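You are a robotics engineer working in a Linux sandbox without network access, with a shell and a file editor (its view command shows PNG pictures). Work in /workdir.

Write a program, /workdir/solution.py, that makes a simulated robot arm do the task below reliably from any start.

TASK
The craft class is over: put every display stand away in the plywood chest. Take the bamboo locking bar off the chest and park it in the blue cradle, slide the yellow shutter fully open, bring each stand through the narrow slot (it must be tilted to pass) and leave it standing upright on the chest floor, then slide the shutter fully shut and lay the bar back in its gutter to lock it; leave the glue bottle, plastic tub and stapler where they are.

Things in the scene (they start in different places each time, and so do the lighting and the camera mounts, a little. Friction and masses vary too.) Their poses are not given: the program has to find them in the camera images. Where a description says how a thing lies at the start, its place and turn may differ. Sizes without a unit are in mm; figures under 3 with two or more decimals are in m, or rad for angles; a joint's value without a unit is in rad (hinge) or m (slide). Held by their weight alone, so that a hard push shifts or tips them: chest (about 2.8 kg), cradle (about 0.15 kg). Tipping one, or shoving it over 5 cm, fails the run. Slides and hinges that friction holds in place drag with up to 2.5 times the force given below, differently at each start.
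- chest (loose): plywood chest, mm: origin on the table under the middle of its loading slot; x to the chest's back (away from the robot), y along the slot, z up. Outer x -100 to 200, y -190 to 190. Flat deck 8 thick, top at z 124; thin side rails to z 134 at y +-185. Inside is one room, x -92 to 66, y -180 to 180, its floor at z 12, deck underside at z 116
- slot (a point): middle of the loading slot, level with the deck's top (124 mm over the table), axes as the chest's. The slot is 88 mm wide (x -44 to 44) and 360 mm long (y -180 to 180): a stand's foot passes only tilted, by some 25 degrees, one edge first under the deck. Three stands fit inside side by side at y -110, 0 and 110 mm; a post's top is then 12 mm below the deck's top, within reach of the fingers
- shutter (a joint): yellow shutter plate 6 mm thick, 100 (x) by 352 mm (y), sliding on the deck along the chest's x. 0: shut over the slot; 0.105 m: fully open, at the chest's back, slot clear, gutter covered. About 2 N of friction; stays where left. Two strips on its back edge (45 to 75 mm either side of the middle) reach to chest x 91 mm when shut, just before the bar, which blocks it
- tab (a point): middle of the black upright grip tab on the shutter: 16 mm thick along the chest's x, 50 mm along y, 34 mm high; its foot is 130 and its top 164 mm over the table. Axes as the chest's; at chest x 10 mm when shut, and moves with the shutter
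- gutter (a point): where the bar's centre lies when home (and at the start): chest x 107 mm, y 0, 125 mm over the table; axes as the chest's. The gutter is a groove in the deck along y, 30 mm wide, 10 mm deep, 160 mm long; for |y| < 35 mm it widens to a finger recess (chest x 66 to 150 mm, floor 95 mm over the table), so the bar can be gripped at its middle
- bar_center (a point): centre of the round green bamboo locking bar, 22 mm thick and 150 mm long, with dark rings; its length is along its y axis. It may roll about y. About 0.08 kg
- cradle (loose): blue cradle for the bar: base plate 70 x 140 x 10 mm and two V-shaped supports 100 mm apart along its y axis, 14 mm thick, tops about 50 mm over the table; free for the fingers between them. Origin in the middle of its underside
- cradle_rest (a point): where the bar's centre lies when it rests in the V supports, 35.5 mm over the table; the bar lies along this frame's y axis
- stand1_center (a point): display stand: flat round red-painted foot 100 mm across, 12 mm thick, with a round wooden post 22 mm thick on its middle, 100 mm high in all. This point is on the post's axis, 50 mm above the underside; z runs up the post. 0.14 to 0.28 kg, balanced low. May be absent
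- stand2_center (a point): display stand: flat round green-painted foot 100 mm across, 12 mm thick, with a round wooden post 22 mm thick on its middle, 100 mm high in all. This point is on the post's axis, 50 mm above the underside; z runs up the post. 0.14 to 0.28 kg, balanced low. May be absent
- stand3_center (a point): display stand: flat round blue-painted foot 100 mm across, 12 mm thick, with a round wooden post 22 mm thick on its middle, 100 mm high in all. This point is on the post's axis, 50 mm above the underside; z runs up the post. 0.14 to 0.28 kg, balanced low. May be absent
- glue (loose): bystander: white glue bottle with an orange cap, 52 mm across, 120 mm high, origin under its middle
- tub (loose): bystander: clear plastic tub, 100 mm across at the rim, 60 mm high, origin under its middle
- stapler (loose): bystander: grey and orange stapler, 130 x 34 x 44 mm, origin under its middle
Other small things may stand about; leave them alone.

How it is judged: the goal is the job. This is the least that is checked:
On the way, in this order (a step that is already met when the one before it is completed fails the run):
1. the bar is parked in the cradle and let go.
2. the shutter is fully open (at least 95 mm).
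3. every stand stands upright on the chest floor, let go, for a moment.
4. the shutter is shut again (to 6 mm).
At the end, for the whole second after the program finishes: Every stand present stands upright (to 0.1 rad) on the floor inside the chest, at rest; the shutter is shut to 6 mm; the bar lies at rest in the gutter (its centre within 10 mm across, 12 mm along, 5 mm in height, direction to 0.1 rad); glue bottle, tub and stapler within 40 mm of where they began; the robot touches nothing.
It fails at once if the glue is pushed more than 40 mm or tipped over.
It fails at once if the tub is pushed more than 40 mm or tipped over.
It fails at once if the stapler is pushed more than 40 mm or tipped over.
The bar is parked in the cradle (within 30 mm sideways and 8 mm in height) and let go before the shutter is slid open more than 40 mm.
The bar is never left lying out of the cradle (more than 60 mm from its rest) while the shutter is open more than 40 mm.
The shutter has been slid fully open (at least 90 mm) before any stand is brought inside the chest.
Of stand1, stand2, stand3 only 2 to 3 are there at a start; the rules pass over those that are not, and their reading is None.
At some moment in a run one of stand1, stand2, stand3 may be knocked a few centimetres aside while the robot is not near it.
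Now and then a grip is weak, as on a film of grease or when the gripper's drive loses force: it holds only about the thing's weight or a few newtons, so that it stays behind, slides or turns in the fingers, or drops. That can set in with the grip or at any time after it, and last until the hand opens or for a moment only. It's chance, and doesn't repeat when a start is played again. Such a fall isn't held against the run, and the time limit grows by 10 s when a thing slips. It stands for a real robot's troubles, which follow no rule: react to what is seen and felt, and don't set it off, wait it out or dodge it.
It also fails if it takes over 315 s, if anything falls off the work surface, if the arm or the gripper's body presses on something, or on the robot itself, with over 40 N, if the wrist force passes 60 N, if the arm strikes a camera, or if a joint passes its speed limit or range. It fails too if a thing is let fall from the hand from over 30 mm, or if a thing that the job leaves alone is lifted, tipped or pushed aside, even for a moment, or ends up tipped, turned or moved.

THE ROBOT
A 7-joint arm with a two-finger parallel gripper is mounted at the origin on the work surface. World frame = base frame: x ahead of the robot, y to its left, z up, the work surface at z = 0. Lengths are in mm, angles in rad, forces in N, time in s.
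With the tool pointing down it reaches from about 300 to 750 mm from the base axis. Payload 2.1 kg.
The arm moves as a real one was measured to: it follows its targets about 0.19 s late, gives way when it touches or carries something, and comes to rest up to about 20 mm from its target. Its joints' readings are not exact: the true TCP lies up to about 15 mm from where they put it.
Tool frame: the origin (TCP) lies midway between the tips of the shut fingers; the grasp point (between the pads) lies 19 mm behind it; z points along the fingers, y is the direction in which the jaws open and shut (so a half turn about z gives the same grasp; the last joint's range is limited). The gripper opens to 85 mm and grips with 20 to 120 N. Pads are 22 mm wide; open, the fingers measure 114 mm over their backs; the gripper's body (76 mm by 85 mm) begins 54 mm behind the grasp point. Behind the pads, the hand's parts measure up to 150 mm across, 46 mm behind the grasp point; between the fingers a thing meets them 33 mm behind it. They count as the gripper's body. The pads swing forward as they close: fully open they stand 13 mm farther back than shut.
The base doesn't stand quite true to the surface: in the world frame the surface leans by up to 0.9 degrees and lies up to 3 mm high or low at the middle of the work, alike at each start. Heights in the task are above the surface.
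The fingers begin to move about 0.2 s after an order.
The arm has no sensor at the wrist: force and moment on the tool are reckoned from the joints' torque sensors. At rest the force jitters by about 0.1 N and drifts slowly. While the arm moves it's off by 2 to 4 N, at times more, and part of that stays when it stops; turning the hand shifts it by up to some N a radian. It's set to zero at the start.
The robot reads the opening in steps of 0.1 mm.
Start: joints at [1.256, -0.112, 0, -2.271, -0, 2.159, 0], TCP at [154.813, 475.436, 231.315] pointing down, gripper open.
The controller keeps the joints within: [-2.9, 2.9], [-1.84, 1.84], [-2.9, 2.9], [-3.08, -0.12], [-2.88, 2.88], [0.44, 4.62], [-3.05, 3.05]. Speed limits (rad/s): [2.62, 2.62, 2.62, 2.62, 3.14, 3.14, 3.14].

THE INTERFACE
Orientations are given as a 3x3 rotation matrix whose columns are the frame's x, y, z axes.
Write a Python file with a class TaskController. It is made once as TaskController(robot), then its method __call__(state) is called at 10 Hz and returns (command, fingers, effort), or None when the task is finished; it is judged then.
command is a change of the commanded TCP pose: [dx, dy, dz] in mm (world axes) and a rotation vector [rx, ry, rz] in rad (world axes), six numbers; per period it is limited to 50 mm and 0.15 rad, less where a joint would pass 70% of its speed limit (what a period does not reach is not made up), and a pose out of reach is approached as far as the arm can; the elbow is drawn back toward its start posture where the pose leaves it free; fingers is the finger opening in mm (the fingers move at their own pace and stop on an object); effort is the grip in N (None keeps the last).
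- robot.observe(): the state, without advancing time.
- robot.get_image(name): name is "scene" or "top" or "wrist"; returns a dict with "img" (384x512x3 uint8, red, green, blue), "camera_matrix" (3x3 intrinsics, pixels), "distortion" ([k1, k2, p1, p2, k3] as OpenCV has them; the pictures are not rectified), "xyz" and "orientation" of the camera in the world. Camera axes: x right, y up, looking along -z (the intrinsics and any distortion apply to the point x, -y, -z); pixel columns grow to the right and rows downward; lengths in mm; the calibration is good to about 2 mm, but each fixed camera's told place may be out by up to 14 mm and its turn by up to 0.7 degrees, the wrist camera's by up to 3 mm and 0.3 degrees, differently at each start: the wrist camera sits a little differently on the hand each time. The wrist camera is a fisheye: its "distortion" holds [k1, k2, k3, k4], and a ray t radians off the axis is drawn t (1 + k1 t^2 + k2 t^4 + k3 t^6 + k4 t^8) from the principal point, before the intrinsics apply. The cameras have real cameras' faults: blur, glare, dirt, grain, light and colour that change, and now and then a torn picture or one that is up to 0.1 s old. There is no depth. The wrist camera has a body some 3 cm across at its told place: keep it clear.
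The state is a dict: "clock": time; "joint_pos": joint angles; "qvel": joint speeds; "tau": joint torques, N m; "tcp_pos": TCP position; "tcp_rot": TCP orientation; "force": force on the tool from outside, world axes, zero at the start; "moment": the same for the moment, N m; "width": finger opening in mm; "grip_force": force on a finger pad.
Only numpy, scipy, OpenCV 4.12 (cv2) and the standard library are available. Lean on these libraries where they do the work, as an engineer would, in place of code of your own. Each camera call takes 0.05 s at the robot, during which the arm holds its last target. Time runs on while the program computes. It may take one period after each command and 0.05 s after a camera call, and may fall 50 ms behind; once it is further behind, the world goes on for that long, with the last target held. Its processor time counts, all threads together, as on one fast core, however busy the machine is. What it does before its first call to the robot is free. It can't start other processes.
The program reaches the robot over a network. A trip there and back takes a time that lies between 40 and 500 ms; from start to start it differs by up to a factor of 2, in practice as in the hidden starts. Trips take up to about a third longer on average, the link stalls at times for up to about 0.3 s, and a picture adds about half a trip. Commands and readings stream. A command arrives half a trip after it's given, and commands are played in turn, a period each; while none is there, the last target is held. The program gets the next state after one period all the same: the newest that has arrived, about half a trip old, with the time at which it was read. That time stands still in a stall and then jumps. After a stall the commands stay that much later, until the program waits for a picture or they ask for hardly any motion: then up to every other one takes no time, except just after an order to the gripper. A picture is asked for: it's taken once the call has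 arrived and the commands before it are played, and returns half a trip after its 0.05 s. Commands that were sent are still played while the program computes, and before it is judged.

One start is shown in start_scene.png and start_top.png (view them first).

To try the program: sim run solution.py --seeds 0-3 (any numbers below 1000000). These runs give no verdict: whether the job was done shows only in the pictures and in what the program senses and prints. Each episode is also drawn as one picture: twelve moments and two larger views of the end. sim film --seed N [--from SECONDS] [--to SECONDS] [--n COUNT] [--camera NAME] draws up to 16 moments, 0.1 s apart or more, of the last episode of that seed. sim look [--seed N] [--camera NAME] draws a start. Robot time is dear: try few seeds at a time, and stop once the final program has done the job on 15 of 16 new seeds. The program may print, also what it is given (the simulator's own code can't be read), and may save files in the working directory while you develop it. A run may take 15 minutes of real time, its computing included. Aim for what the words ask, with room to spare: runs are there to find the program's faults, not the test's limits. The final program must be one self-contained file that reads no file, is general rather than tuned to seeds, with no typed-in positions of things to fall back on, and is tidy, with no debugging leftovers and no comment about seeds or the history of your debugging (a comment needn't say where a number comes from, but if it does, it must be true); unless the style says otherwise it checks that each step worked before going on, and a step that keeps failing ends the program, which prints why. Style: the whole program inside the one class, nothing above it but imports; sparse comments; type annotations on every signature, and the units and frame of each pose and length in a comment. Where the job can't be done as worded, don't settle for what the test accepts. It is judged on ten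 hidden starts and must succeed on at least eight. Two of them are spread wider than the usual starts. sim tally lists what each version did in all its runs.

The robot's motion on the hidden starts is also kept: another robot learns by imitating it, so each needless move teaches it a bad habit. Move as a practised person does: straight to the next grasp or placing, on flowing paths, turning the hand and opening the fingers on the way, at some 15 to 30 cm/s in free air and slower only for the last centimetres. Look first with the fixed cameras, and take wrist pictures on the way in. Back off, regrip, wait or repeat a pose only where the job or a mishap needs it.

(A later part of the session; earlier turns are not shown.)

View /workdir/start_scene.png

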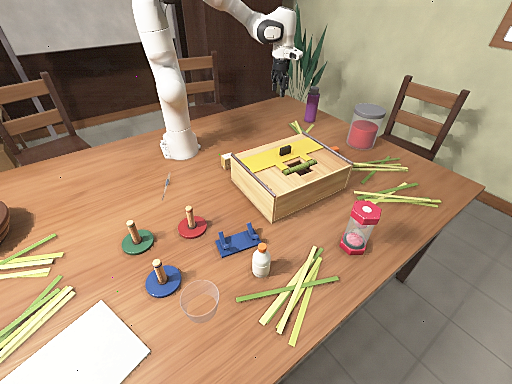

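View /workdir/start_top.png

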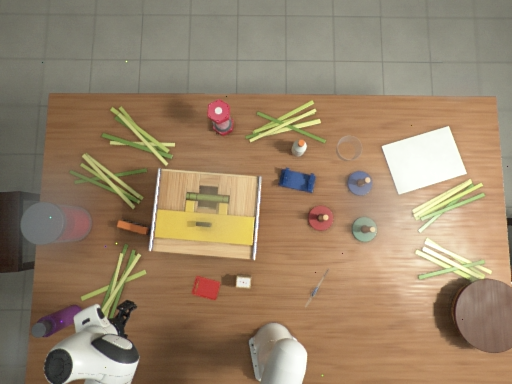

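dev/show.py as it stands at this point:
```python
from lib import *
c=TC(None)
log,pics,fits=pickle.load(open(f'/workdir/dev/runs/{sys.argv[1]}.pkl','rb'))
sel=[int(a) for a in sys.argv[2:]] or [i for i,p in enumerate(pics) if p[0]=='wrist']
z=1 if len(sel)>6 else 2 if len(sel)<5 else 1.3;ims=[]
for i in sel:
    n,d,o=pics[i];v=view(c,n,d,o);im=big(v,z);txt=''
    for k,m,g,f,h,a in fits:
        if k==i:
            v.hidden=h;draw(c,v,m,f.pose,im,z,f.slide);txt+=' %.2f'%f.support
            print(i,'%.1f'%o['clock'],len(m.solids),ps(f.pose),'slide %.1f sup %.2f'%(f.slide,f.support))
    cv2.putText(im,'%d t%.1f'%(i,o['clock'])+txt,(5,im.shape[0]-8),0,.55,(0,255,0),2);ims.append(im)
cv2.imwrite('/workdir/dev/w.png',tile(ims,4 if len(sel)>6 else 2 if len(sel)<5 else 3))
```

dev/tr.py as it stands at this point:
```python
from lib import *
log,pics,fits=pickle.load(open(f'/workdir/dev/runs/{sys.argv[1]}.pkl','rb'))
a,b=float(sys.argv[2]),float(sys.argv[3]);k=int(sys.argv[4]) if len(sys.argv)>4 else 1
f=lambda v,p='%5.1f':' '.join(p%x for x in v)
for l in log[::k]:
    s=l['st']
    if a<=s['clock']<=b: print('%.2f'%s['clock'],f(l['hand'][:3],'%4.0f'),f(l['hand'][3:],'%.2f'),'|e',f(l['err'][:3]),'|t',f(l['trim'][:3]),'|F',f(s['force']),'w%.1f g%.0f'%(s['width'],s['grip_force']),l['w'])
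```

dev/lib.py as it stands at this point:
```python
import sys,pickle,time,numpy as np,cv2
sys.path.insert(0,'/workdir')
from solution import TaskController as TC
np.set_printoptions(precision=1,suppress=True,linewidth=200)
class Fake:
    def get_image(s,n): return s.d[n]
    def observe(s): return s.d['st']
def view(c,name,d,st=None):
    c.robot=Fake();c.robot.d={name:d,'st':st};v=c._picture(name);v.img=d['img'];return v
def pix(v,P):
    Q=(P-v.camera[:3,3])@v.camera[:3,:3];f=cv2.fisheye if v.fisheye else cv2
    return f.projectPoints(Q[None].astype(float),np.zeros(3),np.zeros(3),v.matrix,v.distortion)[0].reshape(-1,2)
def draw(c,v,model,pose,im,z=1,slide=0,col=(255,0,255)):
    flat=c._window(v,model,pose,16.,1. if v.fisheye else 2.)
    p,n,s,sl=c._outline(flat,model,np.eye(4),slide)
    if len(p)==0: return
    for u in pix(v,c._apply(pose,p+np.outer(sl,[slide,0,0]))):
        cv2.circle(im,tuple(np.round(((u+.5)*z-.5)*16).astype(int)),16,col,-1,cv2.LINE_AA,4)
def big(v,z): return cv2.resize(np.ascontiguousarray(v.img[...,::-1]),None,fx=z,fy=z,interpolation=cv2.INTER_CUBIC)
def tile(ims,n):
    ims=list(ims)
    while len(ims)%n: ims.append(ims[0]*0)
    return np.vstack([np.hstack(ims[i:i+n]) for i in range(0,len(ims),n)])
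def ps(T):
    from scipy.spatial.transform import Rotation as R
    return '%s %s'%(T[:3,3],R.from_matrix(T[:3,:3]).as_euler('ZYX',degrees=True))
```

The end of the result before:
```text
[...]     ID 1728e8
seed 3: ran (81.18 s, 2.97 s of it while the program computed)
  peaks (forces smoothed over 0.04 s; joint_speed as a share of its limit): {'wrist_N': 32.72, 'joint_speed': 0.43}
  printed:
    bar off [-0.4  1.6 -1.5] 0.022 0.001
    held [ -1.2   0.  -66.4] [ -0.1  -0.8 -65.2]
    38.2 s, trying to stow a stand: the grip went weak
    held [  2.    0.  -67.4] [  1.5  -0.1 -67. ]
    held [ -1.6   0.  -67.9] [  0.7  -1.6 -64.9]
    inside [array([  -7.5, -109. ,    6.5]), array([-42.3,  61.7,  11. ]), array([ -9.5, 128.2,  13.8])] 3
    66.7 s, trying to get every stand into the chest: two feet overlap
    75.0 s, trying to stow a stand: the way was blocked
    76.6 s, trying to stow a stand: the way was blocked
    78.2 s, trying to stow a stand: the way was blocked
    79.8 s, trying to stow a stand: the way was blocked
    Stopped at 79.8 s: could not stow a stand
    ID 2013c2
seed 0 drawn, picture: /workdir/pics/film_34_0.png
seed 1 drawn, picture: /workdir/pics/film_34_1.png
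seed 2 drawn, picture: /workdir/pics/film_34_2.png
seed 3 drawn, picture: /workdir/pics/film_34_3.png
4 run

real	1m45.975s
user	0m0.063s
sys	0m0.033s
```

```bash
cd /workdir/dev; python3 show.py 0; cp w.png w0.png;  python3 tr.py 0 5 25 2; python3 - <<'E'
from lib import *
c=TC(None);ims=[]
for sd in range(4):
    log,pics,fits=pickle.load(open(f'runs/{sd}.pkl','rb'))
    k=[i for i,p in enumerate(pics) if p[0]=='wrist' and abs(abs(p[2]['tcp_rot'][0,0])-.7)<.2][-1]
    n,d,o=pics[k];v=view(c,n,d,o);im=big(v,2)
    for kk,m,g,f,h,a in fits:
        if kk==k and len(m.solids)==3: v.hidden=h;draw(c,v,m,f.pose,im,2);print(sd,k,f.support,ps(f.pose))
    ims.append(im)
cv2.imwrite('w.png',tile(ims,2))
E
```

View /workdir/dev/w0.png

View /workdir/dev/w.png

```text
2 4.3 12 [434.7 232.8   1.9] [-8.4 -1.5 -0.2] slide 0.0 sup 0.96
2 4.3 12 [434.7 232.9   1.9] [-8.5 -1.4 -0.3] slide 0.0 sup 0.89
2 4.3 1 [537.5 220.6 128. ] [-8.3 -1.4  0.1] slide 0.0 sup 1.00
3 9.3 1 [ 620.5 -210.6  173.8] [ 9.4  0.1 -0.1] slide 0.0 sup 1.00
3 9.3 5 [ 636.2 -229.4    7.1] [ 7.4 -1.7 -1.3] slide 0.0 sup 0.95
4 12.0 1 [ 637.7 -255.8   42.6] [ 7.4 -1.7 -1.5] slide 0.0 sup 0.85
5 13.4 1 [ 636.1 -230.7   39.9] [ 7.  -1.8 -1.5] slide 0.0 sup 0.97
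6 18.7 1 [ 635.1 -231.4   40.2] [ 6.7 -1.8  0.4] slide 0.0 sup 1.00
7 23.9 1 [ 633.9 -232.7   40.4] [ 6.3 -1.8  0.9] slide 0.0 sup 1.00
8 27.8 1 [ 633.6 -223.5  172.3] [ 7.4 -0.1 -0.2] slide 0.0 sup 1.00
8 27.8 5 [ 632.7 -229.     7.1] [ 6.  -0.3  0.1] slide 0.0 sup 0.98
9 30.6 1 [ 631.  -228.5   39. ] [ 6.6 -0.3 -0.2] slide 0.0 sup 1.00
10 37.5 12 [434.3 233.7   1.5] [-8.4 -1.9 -0.3] slide -0.0 sup 0.96
10 37.5 12 [434.4 233.5   1.5] [-8.3 -1.9 -0.3] slide -0.1 sup 0.95
11 41.1 3 [ 611.6 -385.7    9.4] [-8.3 -1.9 -2.4] slide 0.0 sup 0.97
12 46.7 3 [420.3 117.9 170.9] [ -8.  -31.6  -1.8] slide 0.0 sup 0.91
12 46.7 12 [437.6 235.1   9.3] [-7.7 -1.8  0.4] slide 0.0 sup 0.78
12 46.7 12 [437.4 234.9   9. ] [-7.5 -1.7  0.7] slide 0.0 sup 0.73
13 54.3 3 [ 357.9 -408.6    7.8] [-7.5  0.2 -1.4] slide 0.0 sup 0.83
14 60.5 3 [446.6 218.3 176.7] [ -7.6 -31.3  -1.4] slide 0.0 sup 0.93
14 60.5 12 [435.1 236.7   7.6] [-7.6 -1.7  0.6] slide 0.0 sup 0.81
14 60.5 12 [435.1 237.1   7.7] [-7.7 -1.6  0.4] slide 0.0 sup 0.79
15 67.0 12 [436.1 233.    2.4] [-8.2 -2.3 -0.5] slide 0.0 sup 0.87
15 67.0 12 [435.8 233.1   2.5] [-8.2 -2.2 -0.5] slide 0.0 sup 0.80
15 67.0 3 [410.1 123.2   8.8] [-8.2 -2.  -0.5] slide 0.0 sup 0.90
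15 67.0 3 [426.4 239.9  13.3] [-8.2 -1.9 -0.1] slide 0.0 sup 0.95
18 73.1 12 [433.4 232.6   4.4] [-8.2 -1.9 -0.1] slide -0.4 sup 0.98
18 73.1 12 [433.5 232.7   4.4] [-8.2 -1.9 -0.1] slide -0.5 sup 0.95
19 76.6 1 [ 632.1 -234.4   39.5] [ 6.2 -0.3  1.5] slide 0.0 sup 1.00
20 82.6 1 [520.7 232.  185.6] [-9.  -0.1 -1.1] slide 0.0 sup 0.96
20 82.6 12 [435.1 232.9   1.9] [-8.4 -1.7 -0.3] slide 0.0 sup 1.00
20 82.6 12 [435.1 232.9   1.9] [-8.5 -1.6 -0.3] slide 0.0 sup 0.94
21 86.3 12 [435.5 233.    1.8] [-8.6 -1.4 -0.2] slide 0.0 sup 0.95
21 86.3 12 [435.4 232.9   1.7] [-8.6 -1.4 -0.3] slide 0.0 sup 0.86
21 86.3 1 [539.7 215.3 123.8] [-8.5 -1.4  3.5] slide 0.0 sup 0.98
22 87.4 12 [435.8 232.9   1.9] [-8.6 -1.4 -0.2] slide 0.0 sup 0.95
22 87.4 12 [435.7 232.7   1.7] [-8.6 -1.4 -0.3] slide 0.0 sup 0.87
22 87.4 1 [539.8 215.1 123.7] [-8.4 -1.4  3.6] slide 0.0 sup 0.99
23 90.6 1 [539.7 223.  174.5] [-7.9 -0.8  0. ] slide 0.0 sup 1.00
23 90.6 12 [434.8 233.7   1.8] [-8.5 -1.4 -0.2] slide 0.0 sup 0.95
23 90.6 12 [435.  233.5   1.9] [-8.6 -1.3 -0.2] slide 0.0 sup 0.90
24 94.0 12 [435.5 233.    1.8] [-8.6 -1.5 -0.2] slide 0.0 sup 0.96
24 94.0 12 [435.4 232.9   1.6] [-8.6 -1.5 -0.3] slide 0.0 sup 0.89
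24 94.0 1 [538.9 216.7 124.9] [-8.2 -1.5  2.5] slide 0.0 sup 0.99
5.13  538  221  139 1.43 0.00 |e   4.0   2.1  -3.1 |t   3.4   2.0   1.7 |F  -2.3   0.6   0.1 w44.0 g0 move_bar/move
5.33  538  221  122 1.43 0.00 |e   2.8   3.3  -3.2 |t   4.2   2.7   1.4 |F  -2.1   0.8  -1.0 w44.0 g0 move_bar/move
5.53  538  221  116 1.43 0.00 |e  -0.8   1.4  -0.8 |t   4.2   3.2   1.2 |F  -1.0  -0.6  -0.7 w44.0 g0 move_bar/move
5.73  538  221  115 1.43 0.00 |e  -1.7  -0.9   1.3 |t   3.7   3.1   1.4 |F  -0.8  -0.6  -0.2 w44.0 g0 move_bar/move
5.93  538  221  115 1.43 0.00 |e  -1.6  -1.7   0.3 |t   3.7   3.1   1.4 |F  -0.9   0.4  -0.7 w44.0 g0 move_bar/grip
6.13  538  221  115 1.43 0.00 |e  -1.8  -1.6  -0.4 |t   3.7   3.1   1.4 |F  -1.1   0.5  -0.8 w41.5 g0 move_bar/grip
6.33  538  221  116 1.43 0.00 |e  -1.8  -2.2  -0.5 |t   3.4   2.7   1.3 |F  -0.4   0.8  -1.3 w20.1 g59 move_bar/move
6.53  538  221  132 1.43 0.00 |e  -1.8  -2.2  -0.2 |t   2.7   1.9   1.2 |F  -1.1   0.1   1.8 w20.1 g59 move_bar/move
6.73  539  214  163 1.43 0.00 |e  -1.9  -2.5   3.9 |t   2.1   1.1   1.9 |F  -0.6   0.7  -2.0 w20.1 g59 move_bar/move
6.93  546  181  179 1.45 0.00 |e  -3.7  -5.1  11.1 |t   1.3  -0.1   2.9 |F  -1.5   2.1  -2.8 w20.1 g59 move_bar/move
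7.13  556  130  179 1.49 0.00 |e  -3.2  -7.4   6.9 |t   0.6  -0.9   3.5 |F  -2.5   3.4  -0.7 w20.1 g59 move_bar/move
7.33  566   78  177 1.53 0.00 |e  -4.3  -5.8  -0.8 |t   0.1  -1.2   3.6 |F  -1.9   1.1  -1.5 w20.1 g59 move_bar/move
7.53  577   25  175 1.56 0.00 |e  -6.5   1.2  -0.6 |t  -0.5  -1.2   3.5 |F   0.5   2.0  -1.1 w20.1 g59 move_bar/move
7.73  588  -28  173 1.60 0.00 |e  -3.0   4.9  -0.4 |t  -0.9  -1.1   3.5 |F  -0.7   2.7  -2.6 w20.1 g59 move_bar/move
7.93  598  -81  171 1.64 0.00 |e   3.9   5.2  -1.0 |t  -0.7  -1.0   3.4 |F  -0.8   1.8  -2.2 w20.1 g59 move_bar/move
8.13  609 -134  170 1.67 0.00 |e   7.9   5.3  -1.5 |t  -0.1  -0.9   3.2 |F  -1.9   1.6  -1.1 w20.1 g59 move_bar/move
8.33  618 -182  168 1.71 0.00 |e   8.9   4.2  -1.7 |t   0.7  -0.8   3.1 |F  -3.0  -0.2   1.0 w20.1 g59 move_bar/move
8.53  623 -208  167 1.72 0.00 |e   9.2   3.4  -1.8 |t   1.5  -0.8   2.9 |F  -1.4   1.9  -1.6 w20.1 g59 move_bar/move
8.73  624 -212  167 1.73 0.00 |e   9.2   5.7  -1.1 |t   2.7  -0.6   2.7 |F  -1.8   0.4  -1.3 w20.1 g59 move_bar/move
8.93  624 -212  167 1.73 0.00 |e   7.2   5.7   0.9 |t   2.7  -0.6   2.7 |F  -3.1   0.3  -1.1 w20.1 g59 move_bar/look/settle
9.13  624 -212  166 1.73 0.00 |e   3.0  -0.5   2.1 |t   3.3  -0.7   3.1 |F  -4.0  -0.5  -1.2 w20.1 g59 move_bar/move
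9.68  627 -216  158 1.72 0.00 |e   1.3  -3.1   1.7 |t   3.7  -1.8   3.7 |F  -3.6  -0.8  -0.7 w20.1 g59 move_bar/move
9.88  633 -224  136 1.71 0.00 |e   1.0  -3.9  -1.0 |t   4.1  -3.1   3.7 |F  -3.3  -0.5  -0.0 w20.1 g59 move_bar/move
10.07  635 -227  109 1.70 0.00 |e   4.0  -3.5  -4.5 |t   4.9  -4.1   3.0 |F  -3.3   0.4   0.8 w20.1 g59 move_bar/move
10.28  635 -227   82 1.70 0.00 |e   6.9  -1.7  -4.3 |t   6.4  -4.6   2.6 |F  -2.0  -1.5   0.0 w20.1 g59 move_bar/move
10.47  635 -227   58 1.70 0.00 |e   5.1  -0.6  -0.5 |t   7.7  -4.8   2.5 |F  -1.8   1.6  -0.8 w20.1 g59 move_bar/move
10.68  635 -227   42 1.70 0.00 |e   1.5  -0.8   1.1 |t   8.2  -5.0   2.5 |F  -1.9   0.1  -0.2 w20.1 g59 move_bar/move
10.88  635 -227   35 1.70 0.00 |e  -0.5  -0.7   1.4 |t   8.2  -5.2   2.7 |F  -3.2   1.1   0.5 w20.1 g59 move_bar/move
11.07  635 -227   33 1.70 0.00 |e  -1.0  -0.4   1.1 |t   7.9  -5.3   2.9 |F  -2.8   0.8  -1.6 w20.1 g59 move_bar/move
11.28  635 -227   33 1.70 0.00 |e  -1.3  -0.3   0.0 |t   7.5  -5.4   3.0 |F  -4.0   0.1  -2.1 w20.1 g59 move_bar
11.47  635 -227   33 1.70 0.00 |e  -1.8  -0.3  -1.3 |t   7.5  -5.4   3.0 |F  -3.9   0.2  -2.2 w20.1 g59 move_bar/release
11.68  635 -227   33 1.70 0.00 |e  -1.8  -0.4  -1.4 |t   7.5  -5.4   3.0 |F  -4.0   0.2  -1.8 w21.5 g9 move_bar/release
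11.88  635 -227   34 1.70 0.00 |e  -2.1  -0.3  -1.3 |t   7.1  -5.5   2.7 |F  -3.6   0.2  -1.3 w44.0 g0 move_bar/move
12.23  635 -230   53 1.70 0.00 |e  -2.0  -0.1  -0.9 |t   6.3  -5.5   2.4 |F  -3.4   0.4  -1.3 w44.0 g0 move_bar/move
12.43  636 -237   99 1.70 0.00 |e  -2.1   0.3   3.8 |t   5.7  -5.5   2.8 |F  -3.6   1.1  -2.4 w44.0 g0 move_bar/move
12.63  636 -243  141 1.70 0.00 |e  -6.6   2.0   9.6 |t   4.5  -5.2   3.5 |F  -2.9   1.3  -2.9 w44.0 g0 move_bar/move
12.83  636 -246  156 1.70 0.00 |e  -8.4   3.0   3.2 |t   3.3  -4.8   3.6 |F  -0.7   0.5  -0.5 w44.0 g0 move_bar/move
13.03  636 -246  157 1.70 0.00 |e  -6.1   2.7  -6.2 |t   2.8  -4.6   3.6 |F  -1.4  -0.5   0.6 w44.0 g0 move_bar/look/settle
13.23  636 -246  156 1.70 0.00 |e  -3.6   0.7  -1.9 |t   2.1  -4.5   3.3 |F  -1.3   0.0   0.0 w44.0 g0 move_bar/move
13.63  636 -244  146 1.70 0.00 |e  -3.6  -0.1  -1.7 |t   0.8  -4.5   2.7 |F  -2.5  -0.5  -0.2 w44.0 g0 move_bar/move
13.83  636 -240  122 1.70 0.00 |e  -2.5   0.1  -2.8 |t  -0.2  -4.5   1.9 |F  -2.3  -0.3   0.4 w44.0 g0 move_bar/move
14.03  636 -236   95 1.69 0.00 |e   1.8  -0.7  -4.1 |t  -0.0  -4.6   1.2 |F  -3.0   1.4   1.1 w44.0 g0 move_bar/move
14.23  637 -232   67 1.69 0.00 |e   3.3  -0.9  -2.2 |t   0.7  -4.8   1.0 |F  -4.0   0.8   1.3 w44.0 g0 move_bar/move
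14.43  637 -231   44 1.69 0.00 |e   2.7  -0.3   0.9 |t   1.3  -4.9   1.0 |F  -2.4  -0.8   0.1 w44.0 g0 move_bar/move
14.63  637 -231   31 1.69 0.00 |e   2.7   0.1   1.8 |t   1.9  -4.9   1.1 |F  -2.6  -0.6  -0.9 w44.0 g0 move_bar/move
14.83  637 -231   27 1.69 0.00 |e   2.8   0.4   1.7 |t   2.7  -4.8   1.3 |F  -2.2  -0.1  -0.4 w44.0 g0 move_bar/move
15.03  637 -231   27 1.69 0.00 |e   2.6   0.4   1.1 |t   3.6  -4.7   1.6 |F  -2.2   0.1  -0.4 w44.0 g0 move_bar/move
15.23  637 -231   27 1.69 0.00 |e   2.1  -0.1  -0.5 |t   3.6  -4.7   1.6 |F  -2.9  -0.4   0.4 w44.0 g0 move_bar/grip
15.43  637 -231   27 1.69 0.00 |e   1.8  -0.3  -1.2 |t   3.6  -4.7   1.6 |F  -3.0  -0.5   0.2 w41.5 g0 move_bar/grip
15.63  636 -231   28 1.69 0.00 |e   1.4  -0.1  -1.5 |t   3.8  -4.7   1.3 |F  -2.7  -0.3   2.1 w20.1 g58 move_bar/move
15.83  636 -230   48 1.69 0.00 |e   1.4  -0.1  -1.3 |t   4.3  -4.7   0.8 |F  -2.4  -0.4  -0.3 w20.8 g31 move_bar/move
16.03  636 -230   46 1.69 0.00 |e   1.0   0.0   4.2 |t   4.7  -4.8   1.3 |F  -2.9  -0.2  -1.0 w21.7 g6 move_bar/move
16.23  636 -231   40 1.69 0.00 |e  -3.4   1.1   7.6 |t   4.0  -4.5   3.0 |F  -2.8   0.4  -0.9 w20.0 g59 move_bar/move
16.40  637 -231   31 1.69 0.00 |e  -5.2   1.1   4.6 |t   2.2  -4.0   4.8 |F  -3.9   0.1  -0.8 w20.0 g59 move_bar/move
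16.63  637 -231   27 1.69 0.00 |e  -3.2   0.1  -1.5 |t   1.0  -3.9   4.8 |F  -3.0   0.6  -0.9 w20.0 g59 move_bar/move
16.83  637 -231   27 1.69 0.00 |e  -1.0  -0.3  -4.8 |t   0.6  -4.0   4.3 |F  -2.5   0.7  -1.0 w20.0 g59 move_bar/release
17.03  637 -231   27 1.69 0.00 |e   1.1  -0.6  -3.4 |t   0.6  -4.0   4.3 |F  -2.5  -0.1   2.8 w20.0 g59 move_bar/release
17.23  636 -231   28 1.69 0.00 |e   1.2  -0.6  -3.7 |t   0.8  -4.1   3.6 |F  -2.3  -0.4   0.0 w34.6 g0 move_bar/move
17.43  636 -229   48 1.69 0.00 |e   1.2  -0.6  -3.5 |t   1.2  -4.3   2.3 |F  -2.0  -0.6  -0.2 w44.0 g0 move_bar/move
17.63  636 -226   94 1.69 0.00 |e   1.0  -0.2   2.1 |t   1.6  -4.4   2.2 |F  -2.4  -0.7  -1.0 w44.0 g0 move_bar/move
17.83  635 -222  138 1.69 0.00 |e  -2.6   1.3  14.7 |t   1.3  -4.2   3.0 |F  -3.3   1.2  -2.8 w44.0 g0 move_bar/move
18.03  635 -221  156 1.69 0.00 |e  -6.6   2.3  12.3 |t   0.5  -3.9   3.4 |F  -0.5   0.3   0.4 w44.0 g0 move_bar/move
18.23  635 -221  157 1.69 0.00 |e  -6.0   1.8  -1.3 |t   0.0  -3.8   3.5 |F  -3.4  -0.7  -0.3 w44.0 g0 move_bar/look/settle
18.43  635 -221  157 1.69 0.00 |e  -3.0   1.2  -5.3 |t   0.0  -3.8   3.5 |F  -2.4  -1.6   0.0 w44.0 g0 move_bar/look/settle
18.88  635 -221  153 1.69 0.00 |e  -2.1   1.1  -2.3 |t  -0.8  -3.4   2.6 |F  -2.0  -1.5  -0.5 w44.0 g0 move_bar/move
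19.07  635 -223  135 1.69 0.00 |e  -1.3   1.0  -2.4 |t  -1.4  -3.0   1.8 |F  -1.5  -1.9  -0.1 w44.0 g0 move_bar/move
19.27  635 -226  108 1.69 0.00 |e   2.4  -0.6  -2.8 |t  -1.0  -3.0   1.1 |F  -1.5  -0.1   0.5 w44.0 g0 move_bar/move
19.48  635 -229   80 1.69 0.00 |e   4.4  -3.1  -2.6 |t   0.2  -3.7   0.7 |F  -2.3   0.5   0.5 w44.0 g0 move_bar/move
19.68  635 -231   54 1.69 0.00 |e   3.1  -3.9   0.6 |t   0.9  -4.5   0.7 |F  -2.4   2.0   1.6 w44.0 g0 move_bar/move
19.88  636 -231   36 1.69 0.00 |e   2.6  -2.6   2.5 |t   1.5  -5.2   0.9 |F  -3.1   1.0  -0.1 w44.0 g0 move_bar/move
20.07  636 -231   29 1.69 0.00 |e   2.6  -1.6   2.7 |t   2.1  -5.6   1.1 |F  -1.7   2.3   0.6 w44.0 g0 move_bar/move
20.27  636 -231   27 1.69 0.00 |e   2.6  -1.6   2.2 |t   2.9  -6.1   1.5 |F  -2.2   0.6  -0.6 w44.0 g0 move_bar/move
20.48  636 -231   27 1.69 0.00 |e   2.4  -1.5   0.5 |t   2.9  -6.1   1.5 |F  -1.4   0.1  -0.2 w44.0 g0 move_bar/grip
20.68  636 -231   27 1.69 0.00 |e   2.2  -1.4  -1.1 |t   2.9  -6.1   1.5 |F  -1.3   0.1  -0.2 w40.4 g0 move_bar/grip
20.88  635 -231   29 1.69 0.00 |e   1.8  -1.1  -1.5 |t   3.2  -6.3   1.2 |F  -1.4   0.0   0.6 w20.1 g59 move_bar/move
21.07  635 -230   48 1.69 0.00 |e   1.8  -1.1  -1.3 |t   3.9  -6.7   0.7 |F  -1.7   0.1  -1.1 w21.2 g18 move_bar/move
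21.27  635 -230   47 1.69 0.00 |e   1.1  -0.6   3.9 |t   4.4  -7.0   1.1 |F  -2.4   0.4  -0.8 w21.9 g2 move_bar/move
21.48  635 -231   40 1.69 0.00 |e  -3.9   1.8   7.1 |t   3.5  -6.6   2.7 |F  -2.1   1.5  -1.7 w20.0 g59 move_bar/move
21.68  636 -231   31 1.69 0.00 |e  -5.0   2.0   5.0 |t   1.7  -5.8   4.5 |F  -1.6   1.4  -3.3 w20.0 g59 move_bar/move
21.88  636 -231   27 1.69 0.00 |e  -2.8   1.1  -1.1 |t   0.6  -5.4   4.7 |F  -1.3   1.3  -1.9 w20.0 g59 move_bar/move
22.07  636 -231   27 1.69 0.00 |e  -0.6   0.6  -4.2 |t   0.3  -5.2   4.3 |F  -1.6   1.6  -0.8 w20.0 g59 move_bar/release
22.27  636 -231   27 1.69 0.00 |e   1.3   0.1  -3.0 |t   0.3  -5.2   4.3 |F  -2.1   1.9   1.0 w20.0 g59 move_bar/release
22.48  635 -231   29 1.69 0.00 |e   1.4   0.1  -3.4 |t   0.5  -5.2   3.6 |F  -1.5   1.8  -0.2 w37.1 g0 move_bar/move
22.68  635 -230   48 1.69 0.00 |e   1.4   0.1  -3.2 |t   1.0  -5.2   2.4 |F  -1.8   1.5  -0.7 w44.0 g0 move_bar/move
22.88  635 -226   94 1.69 0.00 |e   1.0   0.6   2.2 |t   1.4  -5.0   2.4 |F  -2.1   2.2  -1.0 w44.0 g0 move_bar/move
23.07  634 -223  138 1.69 0.00 |e  -2.8   2.0  12.0 |t   1.1  -4.7   3.1 |F  -2.0  -1.3  -2.2 w44.0 g0 move_bar/move
23.27  634 -222  156 1.69 0.00 |e  -6.4   2.8   7.3 |t   0.3  -4.3   3.3 |F  -3.1   1.1  -2.1 w44.0 g0 move_bar/move
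23.48  634 -221  157 1.69 0.00 |e  -5.2   2.4  -4.3 |t  -0.2  -4.1   3.3 |F  -2.3   1.5   0.6 w44.0 g0 move_bar/look/settle
23.68  634 -221  157 1.69 0.00 |e  -2.4   1.8  -5.2 |t  -0.2  -4.1   3.3 |F  -2.6  -1.1  -0.2 w44.0 g0 move_bar/look/settle
24.11  634 -222  153 1.69 0.00 |e  -1.7   1.8  -2.2 |t  -0.8  -3.5   2.5 |F  -2.1  -1.1  -1.0 w44.0 g0 move_bar/move
24.31  634 -224  135 1.69 0.00 |e  -1.1   1.5  -2.3 |t  -1.3  -2.9   1.7 |F  -2.0  -1.5  -0.7 w44.0 g0 move_bar/move
24.51  634 -227  108 1.68 0.00 |e   2.2  -0.5  -2.9 |t  -0.9  -2.8   1.0 |F  -2.9  -0.4   0.8 w44.0 g0 move_bar/move
24.71  634 -231   80 1.68 0.00 |e   4.2  -3.4  -2.6 |t   0.2  -3.6   0.7 |F  -4.2   1.1   1.2 w44.0 g0 move_bar/move
24.91  634 -232   54 1.68 0.00 |e   2.8  -4.8   0.6 |t   0.9  -4.6   0.7 |F  -3.9   1.1   0.6 w44.0 g0 move_bar/move
0 15 0.8976377952755905 [410.1 123.2   8.8] [-8.2 -2.  -0.5]
0 15 0.95 [426.4 239.9  13.3] [-8.2 -1.9 -0.1]
1 11 0.8088235294117647 [538.9 125.9  11.1] [ 3.9 -1.8 -1.2]
1 11 0.09917355371900827 [521.5 246.1  13.9] [ 3.9  3.4 -0.6]
1 11 0.96875 [491.6 302.8   7.7] [ 3.9 -1.8 -0.3]
2 14 0.453125 [536.6  37.5  15.1] [-7.5 -1.7  6. ]
2 14 0.4375 [536.7  37.6  15.2] [-7.5 -1.7  6.9]
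2 14 1.0 [550.6 153.9  11.1] [-7.5 -1.7 -0.3]
2 14 1.0 [546.3 281.3   7.1] [-7.5 -1.9 -0.4]
3 13 0.9538461538461539 [396.8 158.2   9.4] [-0.6 -1.8 -0.7]
3 13 0.16058394160583941 [417.4 292.1  42. ] [-0.6 -3.1 -0.5]
3 13 1.0 [363.7 329.2  12. ] [-0.6 -1.7  3.9]
3 13 0.9921259842519685 [397.  395.5  15.7] [-0.8  2.  -7. ]
```

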